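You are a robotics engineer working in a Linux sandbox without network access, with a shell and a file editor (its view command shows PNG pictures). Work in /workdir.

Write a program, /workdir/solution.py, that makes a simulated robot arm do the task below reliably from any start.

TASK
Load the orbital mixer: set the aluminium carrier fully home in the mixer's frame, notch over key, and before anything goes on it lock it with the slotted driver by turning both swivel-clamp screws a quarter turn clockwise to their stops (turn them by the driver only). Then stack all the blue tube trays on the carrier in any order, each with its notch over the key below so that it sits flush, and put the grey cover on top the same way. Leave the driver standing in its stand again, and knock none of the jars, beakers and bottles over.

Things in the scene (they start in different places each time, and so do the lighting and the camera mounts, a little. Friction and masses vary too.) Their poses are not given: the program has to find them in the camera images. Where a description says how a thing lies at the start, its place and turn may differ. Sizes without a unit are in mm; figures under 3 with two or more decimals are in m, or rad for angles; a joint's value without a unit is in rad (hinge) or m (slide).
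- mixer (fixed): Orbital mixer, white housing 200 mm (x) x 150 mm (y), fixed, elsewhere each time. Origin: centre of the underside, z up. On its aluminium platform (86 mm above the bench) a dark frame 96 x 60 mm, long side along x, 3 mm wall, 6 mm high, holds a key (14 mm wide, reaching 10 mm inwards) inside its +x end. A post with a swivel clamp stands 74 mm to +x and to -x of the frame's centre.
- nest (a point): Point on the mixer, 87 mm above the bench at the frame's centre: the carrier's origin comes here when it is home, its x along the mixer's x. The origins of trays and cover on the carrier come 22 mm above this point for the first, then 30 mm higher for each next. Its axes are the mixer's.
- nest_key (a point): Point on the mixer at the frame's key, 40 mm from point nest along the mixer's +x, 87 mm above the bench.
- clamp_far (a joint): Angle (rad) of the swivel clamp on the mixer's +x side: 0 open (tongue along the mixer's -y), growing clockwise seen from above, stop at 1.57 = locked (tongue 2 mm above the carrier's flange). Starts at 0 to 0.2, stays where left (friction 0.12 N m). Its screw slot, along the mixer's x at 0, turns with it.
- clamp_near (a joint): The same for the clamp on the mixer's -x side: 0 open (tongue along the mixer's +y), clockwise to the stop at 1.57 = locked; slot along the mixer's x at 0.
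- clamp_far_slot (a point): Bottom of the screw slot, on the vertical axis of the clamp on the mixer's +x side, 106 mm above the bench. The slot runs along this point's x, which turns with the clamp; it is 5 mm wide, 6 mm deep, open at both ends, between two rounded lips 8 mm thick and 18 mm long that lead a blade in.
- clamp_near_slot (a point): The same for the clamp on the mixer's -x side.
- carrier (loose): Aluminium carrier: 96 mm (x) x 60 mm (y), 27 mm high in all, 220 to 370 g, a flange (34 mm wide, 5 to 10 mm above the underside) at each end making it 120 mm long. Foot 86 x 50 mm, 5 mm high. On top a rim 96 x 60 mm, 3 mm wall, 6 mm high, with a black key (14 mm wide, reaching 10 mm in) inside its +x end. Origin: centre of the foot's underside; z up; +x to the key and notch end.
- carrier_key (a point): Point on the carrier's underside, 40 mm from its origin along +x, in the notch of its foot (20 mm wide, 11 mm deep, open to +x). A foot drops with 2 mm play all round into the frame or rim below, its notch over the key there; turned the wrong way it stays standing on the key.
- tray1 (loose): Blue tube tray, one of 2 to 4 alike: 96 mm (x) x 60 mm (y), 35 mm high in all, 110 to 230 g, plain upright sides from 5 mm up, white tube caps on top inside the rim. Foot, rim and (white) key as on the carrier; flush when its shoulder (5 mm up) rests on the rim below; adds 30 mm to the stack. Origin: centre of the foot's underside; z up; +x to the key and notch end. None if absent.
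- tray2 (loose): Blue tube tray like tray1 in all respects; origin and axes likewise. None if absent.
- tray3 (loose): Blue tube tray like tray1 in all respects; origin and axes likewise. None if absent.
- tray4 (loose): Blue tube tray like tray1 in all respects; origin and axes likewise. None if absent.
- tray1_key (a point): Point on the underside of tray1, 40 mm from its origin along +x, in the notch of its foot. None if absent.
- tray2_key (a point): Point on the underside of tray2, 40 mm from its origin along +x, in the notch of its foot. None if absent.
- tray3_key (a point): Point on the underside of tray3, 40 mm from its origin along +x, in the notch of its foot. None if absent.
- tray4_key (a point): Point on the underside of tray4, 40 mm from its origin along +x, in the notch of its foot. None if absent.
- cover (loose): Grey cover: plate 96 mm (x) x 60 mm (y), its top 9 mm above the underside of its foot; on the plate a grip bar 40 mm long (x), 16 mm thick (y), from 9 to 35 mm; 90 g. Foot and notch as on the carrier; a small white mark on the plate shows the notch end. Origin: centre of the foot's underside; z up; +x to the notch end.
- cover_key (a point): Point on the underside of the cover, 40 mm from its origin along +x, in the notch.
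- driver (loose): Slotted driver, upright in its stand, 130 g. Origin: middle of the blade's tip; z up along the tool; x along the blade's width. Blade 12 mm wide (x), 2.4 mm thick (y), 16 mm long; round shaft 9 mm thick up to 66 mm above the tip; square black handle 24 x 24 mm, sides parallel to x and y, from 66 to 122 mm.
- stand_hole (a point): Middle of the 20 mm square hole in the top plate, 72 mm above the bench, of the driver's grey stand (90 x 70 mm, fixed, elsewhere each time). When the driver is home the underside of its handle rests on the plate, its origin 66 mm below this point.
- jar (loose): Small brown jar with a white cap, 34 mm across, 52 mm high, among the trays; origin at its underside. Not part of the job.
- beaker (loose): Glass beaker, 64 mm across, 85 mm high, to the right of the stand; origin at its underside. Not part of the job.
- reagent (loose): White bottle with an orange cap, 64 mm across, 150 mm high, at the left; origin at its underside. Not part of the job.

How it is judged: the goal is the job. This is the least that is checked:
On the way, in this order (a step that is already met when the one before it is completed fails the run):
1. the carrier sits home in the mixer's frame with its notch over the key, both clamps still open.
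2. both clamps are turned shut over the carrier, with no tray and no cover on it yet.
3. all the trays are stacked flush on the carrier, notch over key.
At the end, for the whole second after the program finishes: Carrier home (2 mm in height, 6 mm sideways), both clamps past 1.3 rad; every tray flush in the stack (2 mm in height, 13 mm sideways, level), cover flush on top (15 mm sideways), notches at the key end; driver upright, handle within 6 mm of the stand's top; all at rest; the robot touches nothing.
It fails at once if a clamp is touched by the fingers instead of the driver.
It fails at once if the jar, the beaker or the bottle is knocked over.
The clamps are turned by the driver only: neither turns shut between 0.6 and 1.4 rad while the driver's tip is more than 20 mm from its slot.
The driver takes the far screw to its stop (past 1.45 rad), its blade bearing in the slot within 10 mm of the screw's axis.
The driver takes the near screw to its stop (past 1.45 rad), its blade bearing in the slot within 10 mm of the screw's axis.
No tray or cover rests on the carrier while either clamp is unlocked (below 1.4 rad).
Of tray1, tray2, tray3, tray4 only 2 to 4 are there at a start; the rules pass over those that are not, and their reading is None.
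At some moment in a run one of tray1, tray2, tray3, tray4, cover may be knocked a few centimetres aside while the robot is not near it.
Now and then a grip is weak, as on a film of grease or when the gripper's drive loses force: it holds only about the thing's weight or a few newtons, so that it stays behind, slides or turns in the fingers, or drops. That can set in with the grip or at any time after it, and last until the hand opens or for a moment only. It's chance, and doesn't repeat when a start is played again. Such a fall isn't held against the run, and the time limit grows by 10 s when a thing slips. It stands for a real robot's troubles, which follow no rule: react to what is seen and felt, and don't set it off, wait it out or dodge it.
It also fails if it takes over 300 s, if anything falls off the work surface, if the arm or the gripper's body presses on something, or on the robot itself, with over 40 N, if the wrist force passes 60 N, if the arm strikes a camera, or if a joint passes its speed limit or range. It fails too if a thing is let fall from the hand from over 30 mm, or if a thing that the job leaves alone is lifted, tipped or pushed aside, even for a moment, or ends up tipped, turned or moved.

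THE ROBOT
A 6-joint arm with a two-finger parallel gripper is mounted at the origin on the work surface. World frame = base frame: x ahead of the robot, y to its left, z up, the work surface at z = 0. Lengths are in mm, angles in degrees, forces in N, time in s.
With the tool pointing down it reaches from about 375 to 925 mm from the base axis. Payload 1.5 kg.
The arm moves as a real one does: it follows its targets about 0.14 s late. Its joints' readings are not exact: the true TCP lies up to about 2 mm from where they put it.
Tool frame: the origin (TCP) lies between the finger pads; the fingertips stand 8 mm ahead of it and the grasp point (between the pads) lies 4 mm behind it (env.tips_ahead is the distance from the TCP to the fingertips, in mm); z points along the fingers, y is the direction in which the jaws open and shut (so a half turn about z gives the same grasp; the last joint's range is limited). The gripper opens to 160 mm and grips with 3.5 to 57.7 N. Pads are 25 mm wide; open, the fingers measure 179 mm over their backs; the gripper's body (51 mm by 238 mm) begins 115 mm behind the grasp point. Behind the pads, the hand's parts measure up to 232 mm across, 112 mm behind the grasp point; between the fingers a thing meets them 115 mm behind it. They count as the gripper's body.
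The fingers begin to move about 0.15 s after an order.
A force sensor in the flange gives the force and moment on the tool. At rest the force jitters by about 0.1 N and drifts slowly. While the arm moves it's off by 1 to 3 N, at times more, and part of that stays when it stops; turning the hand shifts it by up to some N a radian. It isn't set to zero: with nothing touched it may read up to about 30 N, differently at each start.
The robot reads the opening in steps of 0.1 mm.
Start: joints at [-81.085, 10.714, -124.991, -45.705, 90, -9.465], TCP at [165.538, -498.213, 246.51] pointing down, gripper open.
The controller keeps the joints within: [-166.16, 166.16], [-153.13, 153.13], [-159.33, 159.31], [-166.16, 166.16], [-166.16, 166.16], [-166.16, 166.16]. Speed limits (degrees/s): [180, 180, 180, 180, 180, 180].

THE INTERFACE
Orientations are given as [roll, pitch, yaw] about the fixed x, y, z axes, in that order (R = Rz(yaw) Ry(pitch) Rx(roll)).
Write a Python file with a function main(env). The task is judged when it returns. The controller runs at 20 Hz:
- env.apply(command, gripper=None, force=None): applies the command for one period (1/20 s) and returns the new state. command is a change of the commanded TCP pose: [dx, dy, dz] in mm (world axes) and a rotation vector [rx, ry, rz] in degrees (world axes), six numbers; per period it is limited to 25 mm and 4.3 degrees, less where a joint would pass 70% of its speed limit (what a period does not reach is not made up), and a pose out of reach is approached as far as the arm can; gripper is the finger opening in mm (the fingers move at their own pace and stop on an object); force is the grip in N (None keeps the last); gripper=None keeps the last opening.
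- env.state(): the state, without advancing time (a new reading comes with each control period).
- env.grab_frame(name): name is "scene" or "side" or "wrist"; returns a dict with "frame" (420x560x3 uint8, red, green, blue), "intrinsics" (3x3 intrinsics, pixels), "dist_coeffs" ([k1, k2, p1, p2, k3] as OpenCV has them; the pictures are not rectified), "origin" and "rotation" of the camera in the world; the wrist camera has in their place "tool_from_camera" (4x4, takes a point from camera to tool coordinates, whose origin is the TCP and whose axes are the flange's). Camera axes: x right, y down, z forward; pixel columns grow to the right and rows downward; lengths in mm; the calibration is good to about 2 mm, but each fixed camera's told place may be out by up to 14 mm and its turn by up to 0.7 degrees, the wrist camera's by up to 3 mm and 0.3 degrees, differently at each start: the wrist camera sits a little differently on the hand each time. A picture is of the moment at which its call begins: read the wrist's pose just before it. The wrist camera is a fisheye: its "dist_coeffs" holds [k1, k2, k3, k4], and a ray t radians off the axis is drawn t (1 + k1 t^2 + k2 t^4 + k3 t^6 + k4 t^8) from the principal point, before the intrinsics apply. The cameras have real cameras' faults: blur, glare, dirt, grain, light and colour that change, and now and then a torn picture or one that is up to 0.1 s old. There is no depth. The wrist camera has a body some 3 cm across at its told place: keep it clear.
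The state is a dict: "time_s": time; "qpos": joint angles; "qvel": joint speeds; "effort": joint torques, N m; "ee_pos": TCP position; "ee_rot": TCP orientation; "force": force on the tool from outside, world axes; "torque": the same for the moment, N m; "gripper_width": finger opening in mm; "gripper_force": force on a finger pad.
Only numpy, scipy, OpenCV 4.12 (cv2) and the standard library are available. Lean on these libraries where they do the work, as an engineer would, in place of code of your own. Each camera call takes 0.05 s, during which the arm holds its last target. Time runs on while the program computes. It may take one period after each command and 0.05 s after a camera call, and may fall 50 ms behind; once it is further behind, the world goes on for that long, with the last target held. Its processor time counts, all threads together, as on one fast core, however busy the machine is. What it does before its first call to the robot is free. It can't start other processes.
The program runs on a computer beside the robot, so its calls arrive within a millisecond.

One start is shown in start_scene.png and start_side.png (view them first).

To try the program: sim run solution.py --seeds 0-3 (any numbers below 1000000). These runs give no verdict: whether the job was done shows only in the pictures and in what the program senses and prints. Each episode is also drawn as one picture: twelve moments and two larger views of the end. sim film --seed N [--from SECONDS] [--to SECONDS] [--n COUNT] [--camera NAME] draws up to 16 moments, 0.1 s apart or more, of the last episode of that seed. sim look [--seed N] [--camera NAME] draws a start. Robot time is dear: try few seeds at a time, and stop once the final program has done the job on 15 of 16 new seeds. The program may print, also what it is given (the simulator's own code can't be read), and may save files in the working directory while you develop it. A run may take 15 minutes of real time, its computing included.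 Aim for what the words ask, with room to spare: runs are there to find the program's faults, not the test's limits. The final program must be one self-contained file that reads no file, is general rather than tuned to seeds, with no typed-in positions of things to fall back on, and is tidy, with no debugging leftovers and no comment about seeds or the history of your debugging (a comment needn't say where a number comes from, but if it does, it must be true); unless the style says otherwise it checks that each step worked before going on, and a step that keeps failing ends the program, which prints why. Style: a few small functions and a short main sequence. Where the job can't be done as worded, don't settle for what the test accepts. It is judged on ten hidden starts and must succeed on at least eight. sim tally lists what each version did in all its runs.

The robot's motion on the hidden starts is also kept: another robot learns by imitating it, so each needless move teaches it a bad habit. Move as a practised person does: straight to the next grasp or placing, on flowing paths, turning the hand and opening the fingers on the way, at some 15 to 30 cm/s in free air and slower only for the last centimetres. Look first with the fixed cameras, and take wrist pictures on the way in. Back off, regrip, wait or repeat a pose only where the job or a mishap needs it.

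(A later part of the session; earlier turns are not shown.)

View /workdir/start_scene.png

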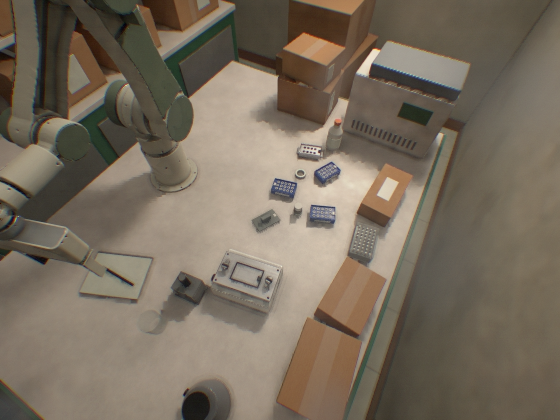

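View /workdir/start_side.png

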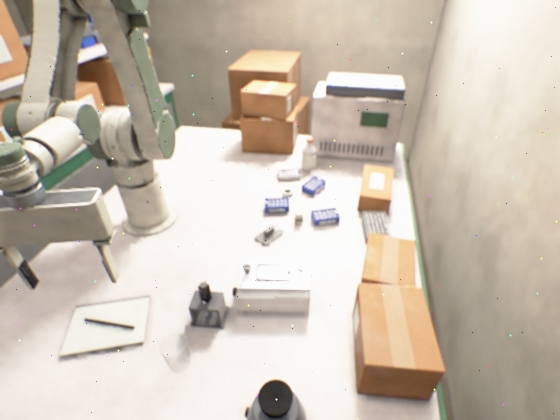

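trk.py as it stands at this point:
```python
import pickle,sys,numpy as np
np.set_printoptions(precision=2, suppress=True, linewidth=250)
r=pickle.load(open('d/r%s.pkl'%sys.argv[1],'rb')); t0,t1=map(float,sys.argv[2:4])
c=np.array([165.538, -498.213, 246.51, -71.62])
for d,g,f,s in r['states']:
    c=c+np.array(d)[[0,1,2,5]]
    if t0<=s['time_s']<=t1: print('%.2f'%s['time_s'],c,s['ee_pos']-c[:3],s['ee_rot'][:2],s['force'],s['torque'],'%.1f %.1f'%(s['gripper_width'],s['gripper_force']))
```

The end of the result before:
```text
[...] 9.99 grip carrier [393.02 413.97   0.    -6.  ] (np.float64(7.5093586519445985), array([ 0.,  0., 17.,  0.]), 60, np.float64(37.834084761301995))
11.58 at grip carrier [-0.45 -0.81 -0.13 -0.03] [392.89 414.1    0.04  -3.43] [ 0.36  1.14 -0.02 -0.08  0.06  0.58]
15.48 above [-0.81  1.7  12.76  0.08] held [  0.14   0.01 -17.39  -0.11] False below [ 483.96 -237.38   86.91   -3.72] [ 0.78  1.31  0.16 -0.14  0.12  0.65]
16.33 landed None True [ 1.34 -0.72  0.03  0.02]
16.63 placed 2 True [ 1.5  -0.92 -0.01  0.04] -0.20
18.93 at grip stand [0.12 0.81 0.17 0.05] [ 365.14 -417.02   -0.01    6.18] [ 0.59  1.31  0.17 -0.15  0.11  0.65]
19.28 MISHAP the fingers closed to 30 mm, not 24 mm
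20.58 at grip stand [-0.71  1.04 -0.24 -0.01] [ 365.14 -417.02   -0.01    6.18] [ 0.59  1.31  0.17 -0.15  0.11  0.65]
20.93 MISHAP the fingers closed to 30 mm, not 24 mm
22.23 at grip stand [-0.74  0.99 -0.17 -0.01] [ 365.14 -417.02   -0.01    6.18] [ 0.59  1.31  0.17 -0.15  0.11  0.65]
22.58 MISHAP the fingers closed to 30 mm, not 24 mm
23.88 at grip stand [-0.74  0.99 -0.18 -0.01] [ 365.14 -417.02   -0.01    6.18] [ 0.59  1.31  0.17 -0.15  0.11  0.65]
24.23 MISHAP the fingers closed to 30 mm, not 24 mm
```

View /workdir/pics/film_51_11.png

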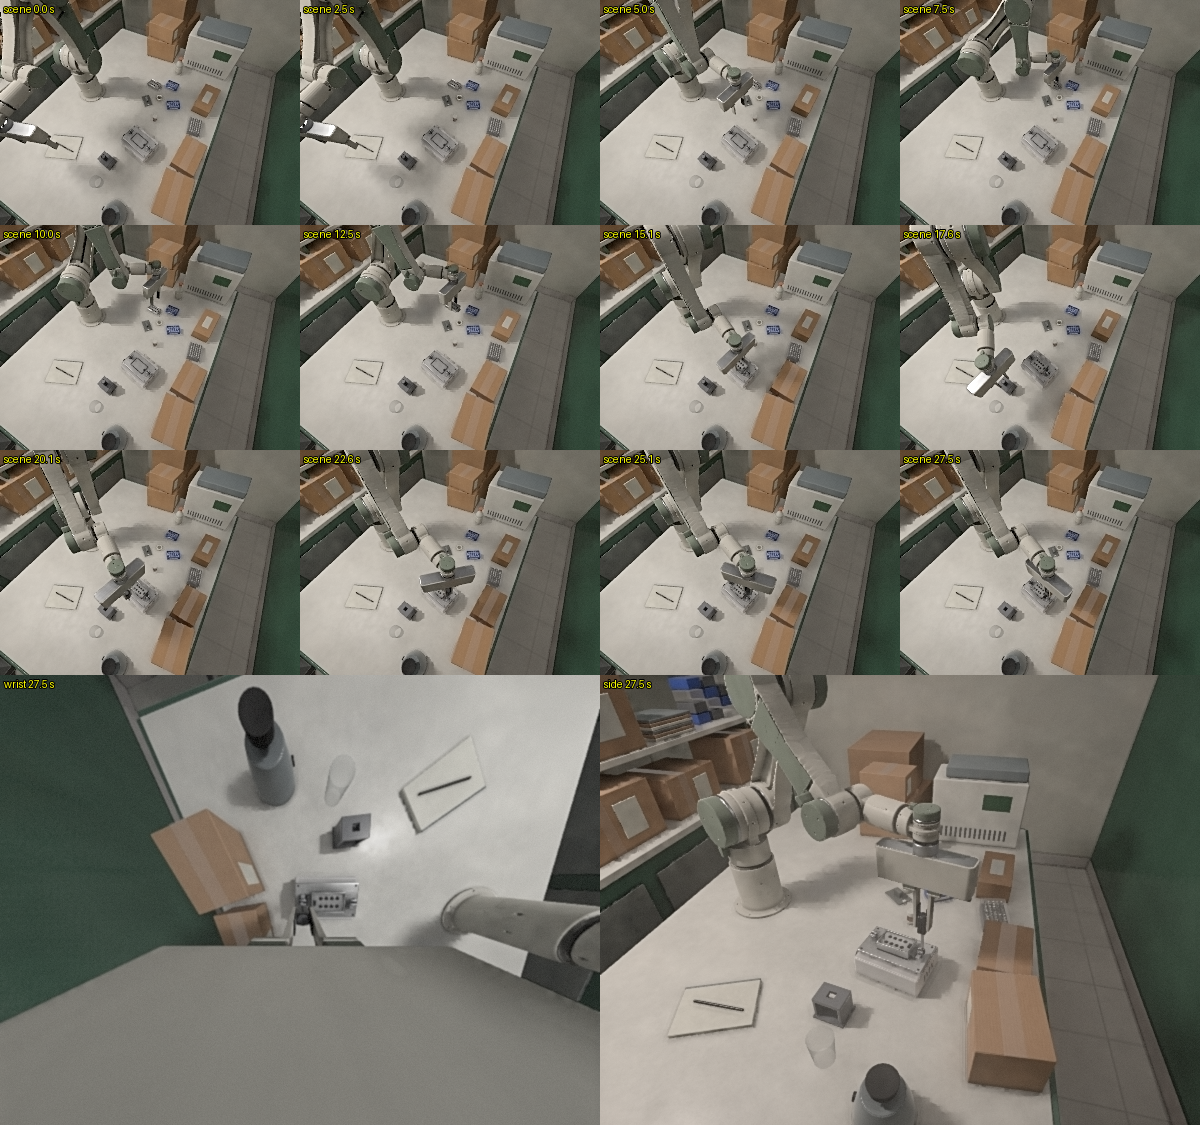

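```bash
cd /workdir && echo 11; python3 trk.py 11 7.3 8.3; python3 trk.py 11 20.3 23.0; echo 25; python3 trk.py 25 7.8 8.7;  python3 trk.py 25 18.9 19.5
```

```bash
cd /workdir && python3 trk.py 24 14.7 15.2;  python3 trk.py 24 18.5 23.9; python3 trk.py 24 69 70
```

```text
11
7.32 [410.92 288.68  17.02  -6.82] [-0.2   0.87  0.19] [179.99   0.04] [-2.83  3.02 -3.1 ] [-0.04  0.03  0.04] 76.0 0.0
7.37 [410.92 288.68  17.02  -6.82] [0.21 1.12 0.52] [-179.96   -0.04] [-2.39  3.63 -3.48] [-0.01  0.04  0.04] 76.0 0.0
7.42 [410.92 288.68  17.02  -6.82] [0.52 1.29 0.82] [-179.92   -0.1 ] [-2.54  3.23 -2.7 ] [-0.01  0.02  0.04] 76.0 0.0
7.47 [410.92 288.68  17.02  -6.82] [0.54 1.22 0.78] [-179.92   -0.1 ] [-2.65  3.3  -2.98] [-0.    0.03  0.03] 71.6 0.0
7.52 [410.92 288.68  17.02  -6.82] [0.6  1.07 0.78] [-179.93   -0.1 ] [-2.75  3.16 -2.77] [-0.01  0.03  0.05] 63.4 0.0
7.57 [410.92 288.68  17.02  -6.82] [0.73 0.95 0.79] [-179.93   -0.11] [-2.79  3.73 -3.07] [0.05 0.05 0.04] 59.9 22.0
7.62 [410.92 288.68  17.02  -6.82] [0.78 0.82 0.78] [-179.94   -0.11] [-2.48  3.56 -3.49] [ 0.01 -0.    0.04] 59.9 22.0
7.67 [410.92 288.68  17.15  -6.82] [0.77 0.67 0.65] [-179.94   -0.11] [-2.55  3.7  -3.21] [0.02 0.01 0.04] 59.9 22.0
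7.72 [410.92 288.68  19.    -6.82] [ 0.74  0.58 -1.21] [-179.94   -0.11] [-2.24  3.86 -2.64] [ 0.03 -0.01  0.04] 59.9 22.0
7.82 [410.89 288.67  24.68  -6.8 ] [ 0.22  0.05 -6.74] [180.    -0.03] [-2.26  3.23 -4.14] [-0.02  0.01  0.04] 59.9 12.3
7.87 [410.82 288.65  31.17  -6.76] [ -0.42  -0.26 -12.68] [179.93   0.1 ] [-2.02  3.42 -5.48] [ 0.04 -0.03  0.04] 59.9 12.1
7.92 [410.61 288.59  44.98  -6.66] [ -1.26  -0.84 -24.13] [179.81   0.28] [-3.18  3.12 -7.15] [0.   0.04 0.03] 59.9 12.1
8.02 [410.4  288.41  62.62  -6.54] [ -1.07  -0.6  -27.45] [179.85   0.22] [-4.58  2.81 -2.91] [-0.08  0.19  0.04] 56.1 0.0
8.07 [410.43 287.56  75.49  -6.48] [  0.2    1.07 -31.9 ] [179.98   0.05] [-1.2   4.12 -3.51] [ 0.14 -0.16  0.05] 35.9 0.0
8.12 [410.43 287.56  75.49  -6.48] [ -1.6   -0.79 -22.9 ] [179.72   0.34] [-3.32  0.92 -6.71] [-0.24  0.13  0.04] 15.9 0.0
8.17 [410.43 287.56  75.49  -6.48] [ 0.    0.52 -9.97] [-179.99   -0.04] [-2.02  2.95 -1.34] [-0.04  0.08  0.04] 5.5 0.0
8.22 [410.43 287.56  75.49  -6.48] [ 2.95  1.95 -0.36] [-179.62   -0.62] [-1.71  3.99  2.06] [ 0.06 -0.07  0.03] 2.0 0.0
8.27 [410.43 287.56  75.49  -6.48] [2.9 1.4 2.5] [-179.65   -0.61] [-1.99  2.64 -1.15] [-0.05 -0.01  0.04] 6.3 0.0
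20.32 [ 617.11 -233.47  218.    -18.64] [-29.4  -25.41   0.41] [179.91   0.06] [-3.1  -0.08 -3.52] [-0.23  0.09  0.03] 23.9 35.0
20.42 [ 624.55 -227.04  217.98  -19.08] [-16.9 -13.6   0.3] [-179.89   -0.  ] [ 1.22  4.17 -4.18] [ 0.24 -0.29  0.03] 23.9 35.0
20.47 [ 627.43 -224.54  217.45  -19.25] [-13.77 -10.8    0.82] [-179.95    0.01] [-2.98  3.97 -4.39] [0.08 0.03 0.02] 23.9 35.0
20.52 [ 628.89 -223.25  215.64  -19.34] [-10.11  -8.19   2.43] [-180.      0.02] [-2.71  2.53 -4.11] [-0.06 -0.04  0.03] 23.9 35.0
20.57 [ 629.35 -222.8   212.49  -19.37] [-6.11 -4.35  5.17] [-179.95   -0.  ] [-1.67  4.34 -4.57] [ 0.15 -0.05  0.04] 23.9 35.0
20.62 [ 629.37 -222.75  208.66  -19.37] [-2.99 -1.98  8.18] [-179.95   -0.05] [-1.81  3.33 -3.75] [ 0.13 -0.1   0.04] 23.9 35.0
20.67 [ 629.36 -222.75  205.2   -19.37] [-1.63 -1.25  9.44] [-179.99   -0.05] [-2.71  2.99 -3.33] [ 0.03 -0.02  0.04] 23.9 35.0
20.72 [ 629.35 -222.74  202.96  -19.37] [-1.06 -0.99  8.31] [180.    -0.01] [-3.34  3.26 -4.82] [0.01 0.01 0.03] 23.9 35.0
20.77 [ 629.35 -222.74  202.08  -19.37] [-0.96 -0.94  5.55] [180.     0.04] [-2.82  3.17 -4.49] [-0.   -0.01  0.03] 23.9 35.0
20.82 [ 629.35 -222.74  201.87  -19.37] [-1.38 -0.82  2.29] [-179.99    0.16] [-2.95  2.93 -4.75] [-0.01  0.02  0.03] 23.9 35.0
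20.87 [ 629.35 -222.74  201.3   -19.37] [-1.84 -0.58  0.36] [-179.98    0.27] [-3.16  2.75 -5.31] [0.   0.05 0.03] 23.9 35.0
20.92 [ 629.35 -222.74  200.6   -19.37] [-1.68 -0.55  0.19] [-179.98    0.25] [-3.32  2.93 -4.99] [-0.    0.05  0.03] 23.9 35.0
20.97 [ 629.35 -222.74  199.9   -19.37] [-0.87 -0.72  1.18] [-180.     0.1] [-3.24  3.33 -3.84] [-0.01  0.03  0.04] 23.9 35.0
21.02 [ 629.35 -222.74  199.2   -19.37] [-0.11 -0.86  2.23] [179.99  -0.04] [-3.02  2.94 -3.63] [-0.    0.    0.04] 23.9 35.0
21.07 [ 629.35 -222.74  198.5   -19.37] [ 0.22 -0.82  2.69] [179.98  -0.09] [-3.17  3.03 -3.66] [-0.    0.02  0.03] 23.9 35.0
21.12 [ 629.35 -222.74  197.8   -19.37] [ 0.16 -0.63  2.61] [179.98  -0.08] [-2.75  3.38 -3.95] [0.   0.03 0.04] 23.9 14.9
21.17 [ 629.35 -222.74  197.1   -19.37] [ 0.03 -0.42  2.36] [179.98  -0.04] [-2.75  2.87 -3.33] [0.01 0.03 0.04] 23.9 11.5
21.22 [ 629.35 -222.74  196.4   -19.37] [-0.09 -0.24  2.09] [179.99  -0.01] [-2.46  3.24 -3.99] [0.01 0.02 0.04] 23.8 57.0
21.27 [ 629.35 -222.74  195.7   -19.37] [-0.18 -0.17  1.9 ] [179.98   0.01] [-2.19  3.03 -3.91] [-0.03  0.04  0.03] 23.8 57.0
21.32 [ 629.35 -222.74  195.    -19.37] [-0.12 -0.19  1.91] [179.98   0.  ] [-2.65  2.65 -3.94] [-0.03  0.03  0.03] 23.8 57.0
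21.37 [ 629.35 -222.74  194.3   -19.37] [ 0.44 -0.38  2.57] [179.97  -0.1 ] [-2.74  2.83 -2.72] [0.   0.06 0.03] 23.8 57.0
21.42 [ 629.35 -222.74  193.6   -19.37] [ 0.93 -0.57  3.2 ] [179.96  -0.19] [-3.36  3.51  0.77] [0.1  0.26 0.03] 23.8 57.0
21.47 [ 629.35 -222.74  197.03  -19.37] [ 1.4  -0.77 -0.29] [179.95  -0.28] [-3.61  3.58  3.23] [0.16 0.4  0.03] 23.8 57.0
21.52 [ 629.35 -222.74  197.27  -19.37] [ 1.53 -0.84 -0.52] [179.95  -0.3 ] [-3.5   3.37  2.89] [0.14 0.32 0.03] 23.8 57.0
21.57 [ 629.35 -222.74  197.78  -19.37] [ 1.28 -0.72 -0.99] [179.95  -0.27] [-1.84  2.6   0.27] [-0.13 -0.21  0.03] 23.8 57.0
21.62 [ 629.35 -222.74  198.5   -19.37] [ 0.68 -0.42 -1.68] [179.97  -0.15] [-2.47  2.81 -0.68] [-0.09 -0.16  0.03] 23.8 57.0
21.67 [ 629.35 -222.74  199.21  -19.37] [ 0.01 -0.14 -2.37] [179.97  -0.02] [-2.67  3.07 -1.72] [-0.14 -0.1   0.04] 23.8 57.0
21.72 [ 629.35 -222.74  199.72  -19.4 ] [-0.64  0.05 -2.85] [179.97   0.1 ] [-2.73  2.49 -3.4 ] [-0.17 -0.02  0.03] 23.8 57.0
21.77 [ 629.35 -222.74  199.96  -19.62] [-1.22  0.21 -3.  ] [179.97   0.21] [-3.02  2.6  -4.68] [-0.2   0.07  0.04] 23.8 57.0
21.82 [ 629.35 -222.74  200.    -20.18] [-1.45  0.29 -2.69] [179.96   0.25] [-3.62  2.59 -4.7 ] [-0.22  0.12  0.04] 23.8 57.0
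21.87 [ 629.35 -222.74  200.    -21.2 ] [-1.18  0.19 -1.94] [179.96   0.2 ] [-3.34  2.67 -4.29] [-0.19  0.11  0.05] 23.8 57.0
21.92 [ 629.35 -222.74  200.    -22.75] [-0.72  0.08 -1.16] [179.97   0.12] [-2.6   3.39 -4.16] [-0.17  0.08  0.05] 23.8 57.0
21.97 [ 629.35 -222.74  200.    -24.83] [-0.43 -0.   -0.68] [179.97   0.07] [-3.2   2.96 -4.13] [-0.18  0.09  0.04] 23.8 57.0
22.02 [ 629.35 -222.74  200.    -27.37] [-0.38 -0.08 -0.52] [179.97   0.05] [-3.39  2.89 -4.58] [-0.19  0.08  0.04] 23.8 57.0
22.07 [ 629.35 -222.74  200.    -30.25] [-0.45 -0.15 -0.54] [179.95   0.06] [-3.2   2.4  -4.47] [-0.25  0.1   0.03] 23.8 57.0
22.12 [ 629.35 -222.74  200.    -33.32] [-0.52 -0.25 -0.55] [179.93   0.06] [-4.02  1.69 -3.76] [-0.31  0.16  0.03] 23.8 57.0
22.17 [ 629.35 -222.74  200.    -36.42] [-0.58 -0.37 -0.54] [179.9    0.06] [-4.03  1.7  -3.23] [-0.38  0.21  0.03] 23.8 57.0
22.22 [ 629.35 -222.74  200.    -39.45] [-0.62 -0.5  -0.53] [179.88   0.05] [-4.    0.8  -3.53] [-0.46  0.24  0.03] 23.8 57.0
22.27 [ 629.35 -222.74  200.    -42.24] [-0.63 -0.59 -0.49] [179.86   0.04] [-3.93  1.45 -4.42] [-0.48  0.25  0.04] 23.8 57.0
22.32 [ 629.35 -222.74  200.    -44.64] [-0.57 -0.64 -0.4 ] [179.86   0.01] [-4.13  1.85 -3.37] [-0.47  0.29  0.05] 23.8 57.0
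22.37 [ 629.35 -222.74  200.    -46.55] [-0.45 -0.68 -0.23] [179.86  -0.01] [-4.47  1.12 -3.47] [-0.46  0.3   0.04] 23.8 57.0
22.42 [ 629.35 -222.74  200.    -47.93] [-0.29 -0.72 -0.02] [179.88  -0.04] [-3.85  1.71 -2.93] [-0.42  0.28  0.04] 23.8 57.0
22.47 [ 629.35 -222.74  200.    -48.79] [-0.14 -0.74  0.18] [179.9   -0.07] [-4.06  1.42 -2.76] [-0.41  0.26  0.02] 23.8 57.0
22.52 [ 629.35 -222.74  200.    -49.23] [-0.05 -0.75  0.31] [179.91  -0.08] [-4.05  1.47 -2.11] [-0.39  0.26  0.02] 23.8 57.0
22.57 [ 629.35 -222.74  200.    -49.36] [-0.   -0.76  0.38] [179.92  -0.09] [-4.22  1.53 -1.92] [-0.36  0.25  0.01] 23.8 57.0
22.62 [ 629.35 -222.74  200.    -49.37] [ 0.02 -0.76  0.42] [179.92  -0.1 ] [-4.42  1.32 -1.97] [-0.38  0.24  0.02] 23.8 57.0
22.67 [ 629.35 -222.74  199.87  -49.37] [ 0.02 -0.77  0.55] [179.92  -0.1 ] [-4.44  1.33 -1.88] [-0.39  0.24  0.03] 23.8 57.0
22.72 [ 629.35 -222.74  199.3   -49.37] [ 0.02 -0.78  1.12] [179.92  -0.1 ] [-4.2   1.51 -1.92] [-0.41  0.27  0.03] 23.8 57.0
22.77 [ 629.35 -222.74  198.6   -49.37] [ 0.03 -0.77  1.82] [179.93  -0.1 ] [-4.27  1.11 -1.67] [-0.45  0.29  0.02] 23.8 57.0
22.82 [ 629.35 -222.74  197.9   -49.37] [ 0.05 -0.77  2.53] [179.93  -0.1 ] [-4.75  1.1  -1.48] [-0.46  0.36  0.02] 23.8 57.0
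22.87 [ 629.35 -222.74  197.2   -49.37] [ 0.3  -0.85  3.2 ] [179.96  -0.14] [-4.93  1.54 -0.52] [-0.41  0.53  0.02] 23.8 57.0
22.92 [ 629.35 -222.74  196.5   -49.37] [ 0.81 -0.99  3.77] [-179.99   -0.21] [-5.13  1.3   1.35] [-0.38  0.53  0.03] 23.8 57.0
22.97 [ 629.35 -222.74  195.8   -49.37] [ 1.28 -1.16  4.31] [-179.94   -0.29] [-5.38  1.95  3.71] [-0.31  0.65  0.03] 23.8 57.0
25
7.84 [393.42 417.09  17.    -3.3 ] [-0.15 -0.05  0.26] [179.97   0.03] [ 0.83 -4.66  0.19] [0.11 0.03 0.02] 76.0 0.0
7.89 [393.42 417.09  17.    -3.3 ] [0.21 0.25 0.56] [-179.98   -0.03] [ 0.84 -4.89  0.73] [0.12 0.02 0.01] 76.0 0.0
7.94 [393.42 417.09  17.    -3.3 ] [0.46 0.44 0.82] [-179.94   -0.07] [ 0.62 -4.6   0.95] [0.13 0.02 0.01] 76.0 0.0
7.99 [393.42 417.09  17.    -3.3 ] [0.42 0.4  0.75] [-179.94   -0.07] [ 0.89 -4.4   0.55] [0.12 0.02 0.02] 71.6 0.0
8.04 [393.42 417.09  17.    -3.3 ] [0.36 0.35 0.7 ] [-179.95   -0.06] [ 0.88 -4.69  0.48] [0.09 0.03 0.02] 63.4 0.0
8.09 [393.42 417.09  17.    -3.3 ] [0.37 0.35 0.69] [-179.94   -0.05] [ 0.87 -3.97  0.19] [0.17 0.08 0.02] 59.9 22.0
8.14 [393.42 417.09  17.    -3.3 ] [0.39 0.29 0.68] [-179.97   -0.07] [ 1.1  -4.21 -0.34] [ 0.12 -0.05  0.02] 59.9 22.0
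8.19 [393.42 417.09  17.44  -3.3 ] [0.41 0.28 0.24] [-179.96   -0.06] [ 0.47 -4.43  0.74] [0.05 0.12 0.01] 59.9 22.0
8.24 [393.42 417.09  18.98  -3.3 ] [ 0.4   0.28 -1.31] [-179.97   -0.07] [ 0.38 -4.44  0.74] [0.04 0.08 0.01] 59.9 22.0
8.29 [393.42 417.09  24.66  -3.3 ] [ 0.39  0.28 -6.97] [-179.97   -0.06] [ 1.16 -4.21 -0.17] [ 0.15 -0.03  0.01] 59.9 9.3
8.39 [393.4  417.04  35.25  -3.31] [ -0.17  -0.4  -14.66] [179.9    0.06] [ 0.23 -5.09 -1.35] [-0.02  0.09  0.02] 59.9 6.9
8.44 [393.35 416.9   44.97  -3.33] [ -0.15  -0.01 -21.07] [179.94   0.1 ] [ 1.52 -3.61 -1.6 ] [ 0.32 -0.06  0.02] 59.9 6.9
8.49 [393.22 416.4   62.6   -3.39] [ -1.02  -0.49 -33.54] [179.78   0.26] [ 0.14 -4.57 -3.42] [0.09 0.03 0.01] 59.9 6.9
8.59 [393.39 414.19  82.33  -3.45] [ -0.65   2.12 -31.87] [179.94   0.12] [-0.71 -4.19  0.62] [0.09 0.17 0.02] 30.1 0.0
8.64 [393.39 414.19  82.33  -3.45] [  0.93   3.48 -20.5 ] [-179.8    -0.11] [ 1.16 -0.55  1.7 ] [ 0.45 -0.08  0.02] 11.8 0.0
8.69 [393.39 414.19  82.33  -3.45] [  0.45   1.38 -10.33] [-179.93   -0.09] [-0.23 -7.07  1.32] [-0.12  0.19  0.01] 4.1 0.0
18.93 [ 365.14 -417.02   91.99    6.18] [0.12 0.81 0.17] [-179.85    0.07] [ 0.85 -4.42  0.14] [0.11 0.03 0.01] 50.0 0.0
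18.98 [ 365.14 -417.02   91.99    6.18] [0.32 0.37 0.13] [-179.94    0.02] [ 1.09 -4.32  0.1 ] [0.12 0.03 0.01] 50.0 0.0
19.03 [ 365.14 -417.02   91.99    6.18] [ 0.5  -0.08  0.5 ] [179.98  -0.02] [ 1.09 -4.63  0.52] [0.11 0.04 0.  ] 50.0 0.0
19.08 [ 365.14 -417.02   91.99    6.18] [ 0.62 -0.36  0.74] [179.92  -0.05] [ 1.11 -4.72  0.92] [0.1  0.02 0.01] 50.0 0.0
19.13 [ 365.14 -417.02   91.99    6.18] [ 0.5  -0.32  0.64] [179.93  -0.04] [ 0.85 -4.43  0.7 ] [0.12 0.04 0.01] 45.6 0.0
19.18 [ 365.14 -417.02   91.99    6.18] [ 0.36 -0.23  0.57] [179.95  -0.03] [ 0.79 -4.27  0.86] [0.13 0.04 0.01] 37.5 0.0
19.23 [ 365.14 -417.02   91.99    6.18] [ 0.28 -0.29  0.6 ] [179.94  -0.03] [ 0.83 -4.39  0.92] [0.14 0.09 0.02] 30.0 35.1
19.28 [ 365.14 -417.02   91.99    6.18] [ 0.28 -0.3   0.6 ] [179.94  -0.04] [ 0.73 -4.47  1.03] [0.16 0.05 0.01] 29.9 35.0
19.33 [ 365.14 -417.02   91.99    6.18] [ 0.28 -0.29  0.61] [179.94  -0.04] [ 1.11 -4.62  0.92] [0.09 0.02 0.  ] 29.9 35.0
19.38 [ 365.14 -417.02   91.99    6.18] [ 0.28 -0.29  0.6 ] [179.94  -0.04] [ 0.87 -4.5   0.9 ] [0.13 0.02 0.01] 29.9 35.0
19.43 [ 365.14 -417.02   91.99    6.18] [ 0.27 -0.29  0.6 ] [179.94  -0.04] [ 0.88 -4.6   0.9 ] [0.1  0.   0.01] 29.9 35.0
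19.48 [ 365.14 -417.02   91.99    6.18] [ 0.2  -0.24  0.51] [179.95  -0.03] [ 0.85 -4.56  0.58] [0.1  0.03 0.01] 34.4 0.0
```

```text
14.72 [ 397.5  -385.51   91.99   -9.36] [0.03 0.61 0.22] [-179.88    0.1 ] [-0.39 -2.8   2.17] [0.01 0.08 0.09] 50.0 0.0
14.77 [ 397.5  -385.51   91.99   -9.36] [0.34 0.32 0.16] [-179.95    0.03] [-0.57 -2.83  2.33] [0.01 0.07 0.09] 50.0 0.0
14.82 [ 397.5  -385.51   91.99   -9.36] [ 0.57 -0.07  0.52] [179.99  -0.04] [-0.51 -2.93  2.72] [-0.    0.08  0.08] 50.0 0.0
14.87 [ 397.5  -385.51   91.99   -9.36] [ 0.77 -0.27  0.76] [179.95  -0.08] [-0.2  -3.06  2.89] [-0.    0.08  0.08] 50.0 0.0
14.92 [ 397.5  -385.51   91.99   -9.36] [ 0.69 -0.16  0.66] [179.96  -0.07] [-0.14 -2.75  2.6 ] [0.02 0.08 0.08] 45.6 0.0
14.97 [ 397.5  -385.51   91.99   -9.36] [ 0.57 -0.06  0.58] [179.97  -0.06] [-0.46 -3.13  2.54] [0.02 0.09 0.09] 37.5 0.0
15.02 [ 397.5  -385.51   91.99   -9.36] [0.57 0.   0.57] [179.97  -0.06] [-0.4  -3.04  2.65] [0.01 0.09 0.08] 28.1 0.0
15.07 [ 397.5  -385.51   91.99   -9.36] [0.56 0.08 0.53] [179.98  -0.06] [-0.39 -2.75  2.89] [0.04 0.08 0.09] 24.4 34.3
15.12 [ 397.5  -385.51   91.99   -9.36] [0.56 0.07 0.53] [179.98  -0.07] [-0.08 -2.75  2.58] [0.05 0.04 0.09] 24.4 34.3
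15.17 [ 397.5  -385.51   92.02   -9.36] [0.54 0.06 0.5 ] [179.99  -0.07] [ 0.24 -2.64  2.62] [0.06 0.01 0.09] 24.4 34.3
18.52 [ 652.19 -267.33  190.1    -5.88] [ 0.29 -0.06  2.15] [180.    -0.06] [-0.22 -2.18  4.69] [0.19 0.23 0.09] 24.4 34.3
18.57 [ 652.19 -267.33  189.4    -5.88] [ 0.7  -0.33  2.83] [179.95  -0.13] [-0.88 -2.    6.26] [0.18 0.33 0.09] 24.4 34.3
18.62 [ 652.19 -267.33  192.43   -5.95] [ 1.13 -0.57 -0.21] [179.91  -0.21] [-1.05 -2.2   6.97] [0.22 0.41 0.08] 24.4 34.3
18.67 [ 652.2  -267.32  192.43   -6.48] [ 1.26 -0.58 -0.24] [179.92  -0.23] [-0.95 -2.03  7.83] [0.31 0.44 0.09] 24.4 34.3
18.72 [ 652.21 -267.32  192.44   -7.78] [ 1.01 -0.57 -0.23] [179.91  -0.2 ] [-0.21 -2.85  6.68] [0.08 0.24 0.1 ] 24.4 34.3
18.77 [ 652.23 -267.3   192.45   -9.98] [ 0.64 -0.6  -0.2 ] [179.91  -0.14] [ 0.33 -3.21  5.47] [-0.15 -0.04  0.1 ] 24.4 34.3
18.82 [ 652.25 -267.29  192.46  -12.95] [ 0.37 -0.5  -0.22] [179.94  -0.09] [ 0.26 -3.05  4.9 ] [-0.14 -0.04  0.11] 24.4 34.3
18.87 [ 652.28 -267.27  192.48  -16.38] [ 0.26 -0.36 -0.24] [179.95  -0.07] [ 0.3  -3.29  5.6 ] [-0.11  0.01  0.1 ] 24.4 34.3
18.92 [ 652.31 -267.25  192.5   -19.88] [ 0.14 -0.5  -0.25] [179.93  -0.06] [ 0.17 -3.97  4.36] [-0.23  0.    0.11] 24.4 34.3
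18.97 [ 652.34 -267.23  192.51  -23.38] [-0.02 -0.8  -0.27] [179.9   -0.06] [ 0.38 -3.58  5.31] [-0.3   0.    0.11] 24.4 34.3
19.02 [ 652.37 -267.21  192.53  -26.88] [-0.12 -0.94 -0.28] [179.87  -0.06] [-0.58 -4.88  5.15] [-0.39  0.02  0.16] 24.4 34.3
19.07 [ 652.4  -267.19  192.55  -30.38] [-0.22 -1.04 -0.3 ] [179.84  -0.06] [-0.98 -3.8   4.41] [-0.45  0.05  0.21] 24.4 34.2
19.12 [ 652.43 -267.17  192.56  -33.88] [-0.32 -1.18 -0.32] [179.83  -0.06] [-0.74 -4.79  4.92] [-0.45  0.11  0.22] 24.4 34.2
19.17 [ 652.46 -267.15  192.58  -37.38] [-0.4  -1.29 -0.33] [179.82  -0.07] [-0.8  -4.46  5.65] [-0.48  0.14  0.22] 24.4 34.2
19.22 [ 652.49 -267.13  192.6   -40.88] [-0.47 -1.36 -0.35] [179.8   -0.07] [-0.03 -3.67  5.54] [-0.51  0.17  0.22] 24.4 34.2
19.27 [ 652.52 -267.11  192.62  -44.38] [-0.55 -1.47 -0.37] [179.8   -0.08] [-0.21 -4.22  4.68] [-0.51  0.22  0.21] 24.4 34.2
19.32 [ 652.55 -267.09  192.63  -47.88] [-0.63 -1.56 -0.38] [179.79  -0.09] [-1.53 -4.19  4.63] [-0.52  0.27  0.23] 24.4 34.2
19.37 [ 652.58 -267.07  192.65  -51.38] [-0.7  -1.63 -0.4 ] [179.77  -0.11] [-1.57 -2.96  4.93] [-0.53  0.32  0.2 ] 24.4 34.2
19.42 [ 652.61 -267.05  192.67  -54.88] [-0.78 -1.73 -0.42] [179.77  -0.12] [-2.02 -3.34  5.23] [-0.53  0.37  0.2 ] 24.4 34.2
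19.47 [ 652.64 -267.03  192.68  -58.38] [-0.87 -1.81 -0.44] [179.76  -0.13] [-2.02 -3.08  5.91] [-0.53  0.43  0.21] 24.4 34.2
19.52 [ 652.67 -267.01  192.7   -61.88] [-0.95 -1.89 -0.46] [179.75  -0.15] [-2.62 -2.43  5.57] [-0.53  0.49  0.2 ] 24.4 34.2
19.57 [ 652.7  -266.99  192.72  -65.38] [-1.03 -1.97 -0.48] [179.75  -0.16] [-1.92 -1.65  5.68] [-0.51  0.57  0.19] 24.4 34.2
19.62 [ 652.73 -266.97  192.74  -68.88] [-1.12 -2.05 -0.5 ] [179.74  -0.18] [-2.04 -3.54  5.87] [-0.52  0.65  0.19] 24.4 34.2
19.67 [ 652.76 -266.96  192.75  -72.38] [-1.2  -2.11 -0.52] [179.73  -0.2 ] [-1.76 -2.32  6.47] [-0.52  0.74  0.2 ] 24.4 34.3
19.72 [ 652.79 -266.94  192.77  -75.88] [-1.29 -2.16 -0.54] [179.72  -0.22] [-3.12 -2.47  6.33] [-0.52  0.84  0.18] 24.4 34.3
19.77 [ 652.82 -266.92  192.79  -79.38] [-1.37 -2.21 -0.56] [179.72  -0.24] [-3.66 -3.82  7.2 ] [-0.5   0.95  0.18] 24.4 34.3
19.82 [ 652.85 -266.9   192.8   -82.88] [-1.47 -2.28 -0.58] [179.71  -0.27] [-5.05 -2.61  6.23] [-0.48  1.06  0.18] 24.4 34.3
19.87 [ 652.88 -266.88  192.82  -86.38] [-1.56 -2.33 -0.61] [179.71  -0.29] [-5.54 -1.93  8.27] [-0.45  1.2   0.19] 24.4 34.3
19.92 [ 652.91 -266.86  192.84  -89.88] [-1.66 -2.38 -0.63] [179.71  -0.31] [-5.5  -2.41  9.1 ] [-0.4   1.34  0.17] 24.4 34.3
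19.97 [ 652.94 -266.84  192.86  -93.38] [-1.75 -2.43 -0.66] [179.72  -0.33] [-5.23 -2.34  9.1 ] [-0.36  1.48  0.17] 24.4 34.3
20.02 [ 652.97 -266.82  192.87  -96.88] [-1.86 -2.46 -0.68] [179.72  -0.36] [-5.46 -2.54  8.77] [-0.31  1.63  0.17] 24.4 34.3
20.07 [ 653.   -266.8   192.89 -100.34] [-2.01 -2.57 -0.7 ] [179.72  -0.4 ] [-4.66 -2.49  8.38] [-0.44  1.61  0.14] 24.3 34.6
20.12 [ 653.03 -266.78  192.91 -103.53] [-2.1  -2.7  -0.71] [179.73  -0.43] [-5.58 -1.83  9.54] [-0.36  1.79  0.15] 24.3 34.5
20.17 [ 653.05 -266.77  192.92 -106.19] [-2.22 -2.72 -0.73] [179.74  -0.45] [-6.62 -2.24  9.67] [-0.28  1.95  0.15] 24.3 34.5
20.22 [ 653.07 -266.77  192.92 -108.21] [-2.31 -2.7  -0.75] [179.75  -0.47] [-6.98 -0.9  11.57] [-0.22  2.12  0.14] 24.3 34.5
20.27 [ 653.08 -266.77  192.93 -109.65] [-2.4  -2.7  -0.76] [179.76  -0.48] [-7.14 -0.42 11.06] [-0.15  2.26  0.14] 24.3 34.5
20.32 [ 653.09 -266.77  192.93 -110.73] [-2.46 -2.68 -0.76] [179.77  -0.49] [-7.48 -0.97 11.17] [-0.08  2.37  0.13] 24.3 34.5
20.37 [ 653.1  -266.78  192.93 -111.73] [-2.51 -2.64 -0.76] [179.78  -0.5 ] [-8.03 -0.58 11.32] [-0.07  2.47  0.13] 24.3 34.6
20.42 [ 653.12 -266.78  192.93 -112.73] [-2.55 -2.62 -0.77] [179.78  -0.5 ] [-8.08 -0.63 11.61] [-0.01  2.54  0.13] 24.3 34.6
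20.47 [ 653.13 -266.79  192.93 -113.73] [-2.58 -2.61 -0.78] [179.79  -0.51] [-8.49 -0.32 11.63] [0.03 2.61 0.14] 24.3 34.6
20.52 [ 653.14 -266.8   192.93 -114.73] [-2.61 -2.58 -0.78] [179.79  -0.51] [-8.49 -0.04 11.96] [0.06 2.67 0.13] 24.3 34.6
20.57 [ 653.15 -266.8   192.93 -115.73] [-2.65 -2.57 -0.78] [179.8   -0.52] [-8.63  0.51 12.06] [0.1  2.76 0.15] 24.3 34.6
20.62 [ 653.16 -266.81  192.93 -116.73] [-2.73 -2.65 -0.78] [179.8   -0.54] [-9.47 -0.31 12.25] [0.11 2.85 0.18] 24.2 34.7
20.67 [ 653.17 -266.81  192.93 -117.73] [-2.79 -2.67 -0.78] [179.8   -0.55] [-9.24  0.23 13.34] [0.14 3.01 0.21] 24.2 34.8
20.72 [ 653.18 -266.82  192.93 -118.73] [-2.84 -2.61 -0.79] [179.8   -0.55] [-9.11  0.62 14.03] [0.25 3.12 0.19] 24.2 34.8
20.77 [ 653.18 -266.82  192.93 -118.7 ] [-2.58 -2.14 -0.83] [179.81  -0.47] [-8.81  0.72 13.07] [0.45 2.9  0.2 ] 23.9 35.1
20.82 [ 653.18 -266.82  192.93 -118.45] [-2.59 -2.02 -0.83] [179.82  -0.49] [-8.61  1.02 12.56] [0.35 2.88 0.19] 23.9 35.0
20.87 [ 653.18 -266.82  192.93 -117.82] [-2.6  -2.08 -0.83] [179.82  -0.49] [-9.25  0.79 13.04] [0.39 2.92 0.17] 23.9 35.0
20.92 [ 653.18 -266.82  192.93 -116.68] [-2.6  -2.08 -0.83] [179.82  -0.49] [-8.93  0.71 12.78] [0.36 2.91 0.16] 23.9 35.0
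20.97 [ 653.18 -266.82  192.93 -115.02] [-2.58 -2.06 -0.83] [179.82  -0.49] [-8.82  0.28 12.88] [0.32 2.84 0.13] 23.9 35.0
21.02 [ 653.18 -266.82  192.93 -112.87] [-2.57 -2.11 -0.83] [179.81  -0.49] [-8.41  0.22 12.23] [0.24 2.69 0.12] 23.9 35.0
21.07 [ 653.18 -266.82  192.93 -110.38] [-2.54 -2.14 -0.83] [179.81  -0.48] [-7.62  0.43 11.84] [0.14 2.51 0.09] 23.9 35.0
21.12 [ 653.18 -266.82  192.93 -107.72] [-2.49 -2.16 -0.82] [179.8   -0.48] [-7.66  0.17 10.69] [0.02 2.27 0.07] 23.9 35.0
21.17 [ 653.18 -266.82  192.93 -105.12] [-2.43 -2.22 -0.81] [179.79  -0.47] [-6.55 -0.75  9.86] [-0.11  2.04  0.04] 23.9 35.0
21.22 [ 653.18 -266.82  192.93 -102.78] [-2.37 -2.27 -0.79] [179.78  -0.46] [-5.76 -1.41  8.43] [-0.24  1.77  0.05] 23.9 34.9
21.27 [ 653.18 -266.82  192.93 -100.86] [-2.29 -2.25 -0.77] [179.77  -0.44] [-5.23 -1.56  6.48] [-0.34  1.54  0.03] 23.9 34.9
21.32 [ 653.18 -266.82  193.02  -98.96] [-2.17 -2.14 -0.85] [179.77  -0.41] [-4.08 -1.16  6.49] [-0.33  1.33  0.03] 23.9 34.9
21.42 [ 653.18 -266.82  193.61  -98.16] [-1.92 -1.79 -1.43] [179.77  -0.32] [-4.37 -1.46  6.44] [-0.3   1.03  0.04] 23.9 34.9
21.47 [ 653.18 -266.82  194.47  -98.05] [-1.83 -1.69 -2.28] [179.78  -0.3 ] [-4.05 -1.07  6.14] [-0.25  0.94  0.04] 23.9 34.9
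21.52 [ 653.18 -266.82  196.56  -98.04] [-1.78 -1.54 -4.36] [179.77  -0.26] [-2.92 -2.06  5.4 ] [-0.33  0.83  0.03] 23.9 34.9
21.62 [ 653.18 -266.82  199.51  -98.04] [-1.67  0.92 -6.97] [179.7    0.18] [-1.42 -0.09  0.06] [0.15 0.2  0.03] 23.9 34.8
21.67 [ 653.18 -266.82  201.79  -98.04] [-1.48  1.44 -8.13] [179.69   0.19] [-1.47 -0.6   0.29] [0.14 0.22 0.03] 23.9 34.8
21.72 [ 653.18 -266.82  205.29  -98.04] [-1.22  1.3  -9.55] [179.74   0.17] [-1.39 -0.53 -0.19] [0.07 0.07 0.02] 23.9 34.8
21.82 [ 653.18 -266.82  208.44  -98.04] [ 0.18  0.64 -5.89] [-179.99    0.08] [-0.86  0.47  1.08] [ 0.08 -0.    0.01] 23.9 34.8
21.87 [ 653.13 -266.82  210.14  -98.01] [ 0.94  0.29 -4.5 ] [-179.85    0.02] [-0.56 -0.64  1.66] [ 0.06 -0.08  0.  ] 23.9 34.8
21.92 [ 652.41 -266.82  211.89  -97.57] [ 1.31  0.19 -4.35] [-179.9     0.01] [-0.95 -0.42  1.05] [ 0.05 -0.02  0.01] 23.9 34.8
22.02 [ 650.23 -266.83  212.73  -96.21] [ 2.87  0.59 -1.95] [-179.95    0.02] [-0.82 -0.19  1.28] [0.08 0.01 0.01] 23.9 34.8
22.07 [ 647.76 -266.83  212.9   -94.65] [ 5.31  0.62 -0.76] [-179.89   -0.  ] [ 0.39 -1.24  1.14] [ 0.08 -0.05  0.02] 23.9 34.8
22.12 [ 642.51 -266.82  212.93  -91.31] [9.79 0.69 0.22] [-179.86   -0.02] [ 0.42 -0.77  1.11] [ 0.06 -0.1  -0.01] 23.9 34.8
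22.22 [ 635.8  -266.82  212.93  -87.07] [10.7   1.11  0.35] [-179.99    0.01] [-1.25  0.01  1.08] [ 0.09  0.06 -0.  ] 23.9 34.8
22.27 [ 630.87 -266.83  212.93  -83.99] [12.76  1.18  0.21] [-180.      0.03] [ 0.11 -0.61  1.18] [ 0.06 -0.12  0.  ] 23.9 34.8
22.32 [ 624.01 -266.87  212.93  -79.74] [15.59  1.32  0.22] [180.     0.03] [-0.1  -0.08  1.28] [ 0.1  -0.03  0.  ] 23.9 34.8
22.42 [ 617.14 -266.9   212.93  -75.49] [12.16  1.08  0.33] [179.95   0.02] [-1.62 -0.16  0.71] [0.08 0.17 0.01] 23.9 34.8
22.47 [ 610.82 -266.94  212.93  -71.58] [14.79  1.17  0.43] [179.99   0.03] [ 0.7  -0.81  0.19] [ 0.07 -0.09  0.02] 23.9 34.8
22.52 [ 603.91 -266.98  212.93  -67.33] [17.21  1.24  0.64] [-179.98    0.01] [ 0.09 -1.1   0.09] [ 0.1  -0.03  0.02] 23.9 34.8
22.62 [ 597.02 -267.02  212.93  -63.08] [12.61  0.84  0.77] [179.97  -0.01] [-1.91 -1.4   0.7 ] [0.05 0.21 0.02] 23.9 34.8
22.67 [ 590.76 -267.05  212.93  -59.19] [14.93  1.08  0.75] [-179.99    0.02] [ 0.34 -0.61  1.03] [ 0.07 -0.06  0.02] 23.9 34.8
22.72 [ 584.01 -267.1   212.93  -54.94] [17.11  1.12  0.94] [-179.97   -0.02] [ 0.25 -0.37  1.34] [ 0.09 -0.02  0.03] 23.9 34.8
22.82 [ 577.23 -267.14  212.93  -50.69] [12.53  0.69  1.1 ] [179.98  -0.03] [-2.87 -1.69  0.07] [0.03 0.22 0.03] 23.9 34.8
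22.87 [ 570.84 -267.17  212.93  -46.79] [15.05  1.01  1.05] [-179.97   -0.01] [-0.05 -1.82  2.07] [ 0.08 -0.04  0.03] 23.9 34.8
22.92 [ 563.62 -267.2   212.93  -42.54] [17.74  0.97  1.24] [-179.96   -0.05] [ 0.26 -2.42  1.36] [ 0.09 -0.01  0.03] 23.9 34.8
23.02 [ 556.35 -267.23  212.93  -38.29] [13.4   0.55  1.37] [179.98  -0.06] [-2.48 -1.61  1.9 ] [0.03 0.25 0.05] 23.9 34.8
23.07 [ 549.74 -267.25  212.93  -34.43] [15.92  0.91  1.29] [-179.97   -0.05] [ 0.89 -1.44  0.96] [ 0.08 -0.04  0.05] 23.9 34.8
23.12 [ 542.48 -267.28  212.93  -30.18] [18.34  0.81  1.5 ] [-179.97   -0.09] [ 0.65 -2.17  1.52] [0.07 0.01 0.05] 23.9 34.8
23.22 [ 535.25 -267.31  212.93  -25.93] [13.54  0.44  1.62] [179.96  -0.08] [-2.16 -1.96  2.08] [0.01 0.27 0.06] 23.9 34.8
23.27 [ 528.76 -267.35  212.93  -22.07] [15.91  0.85  1.53] [-179.98   -0.08] [ 1.03 -2.33  0.51] [ 0.08 -0.03  0.06] 23.9 34.8
23.32 [ 521.73 -267.41  212.93  -17.82] [18.09  0.69  1.77] [180.    -0.12] [ 0.37 -3.    0.16] [0.04 0.04 0.08] 23.9 34.8
23.42 [ 514.73 -267.47  212.93  -13.57] [13.29  0.37  1.88] [179.93  -0.11] [-2.36 -4.59  1.05] [0.   0.28 0.07] 23.9 34.8
23.47 [ 510.06 -267.51  212.93  -10.72] [13.93  0.79  1.77] [180.    -0.11] [-0.32 -2.57 -1.2 ] [ 0.07 -0.02  0.08] 23.9 34.8
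23.52 [ 505.68 -267.54  212.93   -8.01] [13.7   0.52  1.98] [179.95  -0.13] [-1.53 -2.44  0.41] [0.02 0.09 0.08] 23.9 34.8
23.62 [ 503.23 -267.57  212.65   -6.48] [7.13 0.35 2.34] [179.92  -0.11] [-1.45 -4.02  0.95] [0.01 0.22 0.1 ] 23.9 34.8
23.67 [ 502.51 -267.59  211.53   -6.03] [5.32 0.55 3.39] [179.94  -0.12] [ 0.65 -3.21  1.08] [0.03 0.1  0.09] 23.9 34.8
23.72 [ 502.27 -267.62  209.41   -5.89] [3.73 0.31 5.58] [179.9   -0.16] [ 0.08 -2.71  0.99] [0.   0.14 0.1 ] 23.9 34.8
23.77 [ 502.25 -267.65  206.73   -5.88] [2.83 0.02 7.97] [179.86  -0.24] [-0.15 -2.81  1.69] [-0.01  0.1   0.09] 23.9 34.8
23.82 [ 502.26 -267.68  204.27   -5.89] [ 2.3  -0.12  9.36] [179.82  -0.3 ] [-0.33 -2.83  1.62] [0.02 0.12 0.09] 23.9 34.8
23.87 [ 502.26 -267.69  202.66   -5.89] [ 2.1  -0.25  8.97] [179.81  -0.33] [ 0.42 -2.78  2.52] [0.   0.07 0.09] 23.9 34.8
69.03 [604.04 148.02  21.04  49.42] [-0.54 -0.18  0.36] [-179.92    0.09] [ 1.55 -3.24  2.2 ] [-0.07  0.05  0.11] 32.0 0.0
69.08 [604.04 148.02  21.04  49.42] [-0.04 -0.19  0.29] [-179.98    0.03] [ 1.63 -3.37  2.36] [-0.09  0.05  0.09] 32.0 0.0
69.12 [604.04 148.02  21.04  49.42] [ 0.4  -0.03  0.62] [179.97  -0.04] [ 1.41 -2.97  2.76] [-0.07  0.05  0.09] 32.0 0.0
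69.17 [604.04 148.02  21.04  49.42] [0.7  0.03 0.88] [179.93  -0.07] [ 1.41 -3.17  2.76] [-0.06  0.04  0.1 ] 32.0 0.0
69.22 [604.04 148.02  21.04  49.42] [ 0.64 -0.08  0.78] [179.94  -0.06] [ 1.27 -3.29  2.63] [-0.07  0.05  0.09] 27.6 0.0
69.28 [604.04 148.02  21.04  49.42] [ 0.54 -0.06  0.71] [179.94  -0.06] [ 1.44 -3.26  2.32] [-0.07  0.06  0.09] 19.4 0.0
69.33 [604.04 148.02  21.04  49.42] [ 0.62 -0.03  0.79] [179.93  -0.06] [ 1.6  -3.15  1.5 ] [-0.1   0.03  0.1 ] 15.9 22.0
69.38 [604.04 148.02  21.04  49.42] [0.58 0.02 0.75] [179.95  -0.07] [ 1.25 -3.16  2.72] [-0.    0.1   0.09] 15.9 22.0
69.42 [604.04 148.02  21.48  49.42] [ 0.6  -0.07  0.32] [179.94  -0.06] [ 1.09 -3.26  2.27] [-0.1   0.06  0.1 ] 15.9 22.0
69.47 [604.04 148.02  23.02  49.42] [ 0.6  -0.07 -1.22] [179.94  -0.06] [ 1.65 -3.24  2.04] [-0.08  0.03  0.09] 15.9 22.0
69.53 [604.04 148.02  28.7   49.42] [ 0.6  -0.03 -6.87] [179.94  -0.06] [ 1.92 -3.06  2.08] [-0.05  0.    0.1 ] 16.0 5.2
69.62 [604.03 148.03  39.29  49.42] [ -0.49  -0.24 -14.82] [-179.92    0.09] [ 0.89 -3.25  1.05] [-0.08  0.14  0.11] 16.0 2.2
69.67 [603.99 148.03  49.02  49.43] [ -0.18  -0.06 -21.05] [-179.93    0.07] [ 3.48 -2.22  0.84] [-0.05 -0.1   0.1 ] 16.0 2.2
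69.72 [603.89 147.9   66.66  49.43] [ -1.48  -0.4  -33.64] [-179.78    0.25] [ 0.83 -3.02 -0.06] [-0.11  0.05  0.11] 16.0 2.2
69.83 [603.7  146.06  86.02  49.24] [ -0.71   1.8  -31.8 ] [-179.89    0.13] [-0.57 -3.44  2.55] [-0.1   0.19  0.1 ] 6.0 0.0
69.88 [603.7  146.06  86.02  49.24] [  1.81   2.34 -19.96] [179.86  -0.18] [ 5.09 -1.31  2.78] [ 0.06 -0.22  0.09] 2.1 0.0
69.92 [603.7  146.06  86.23  49.24] [  0.64   1.36 -10.19] [179.89  -0.08] [ 0.04 -4.    1.18] [-0.17  0.27  0.11] 0.7 0.0
69.97 [603.7  146.06  87.62  49.24] [ 3.17  1.85 -2.09] [179.58  -0.46] [ 3.11 -1.89  5.88] [-0.01 -0.07  0.1 ] 0.5 0.0
```

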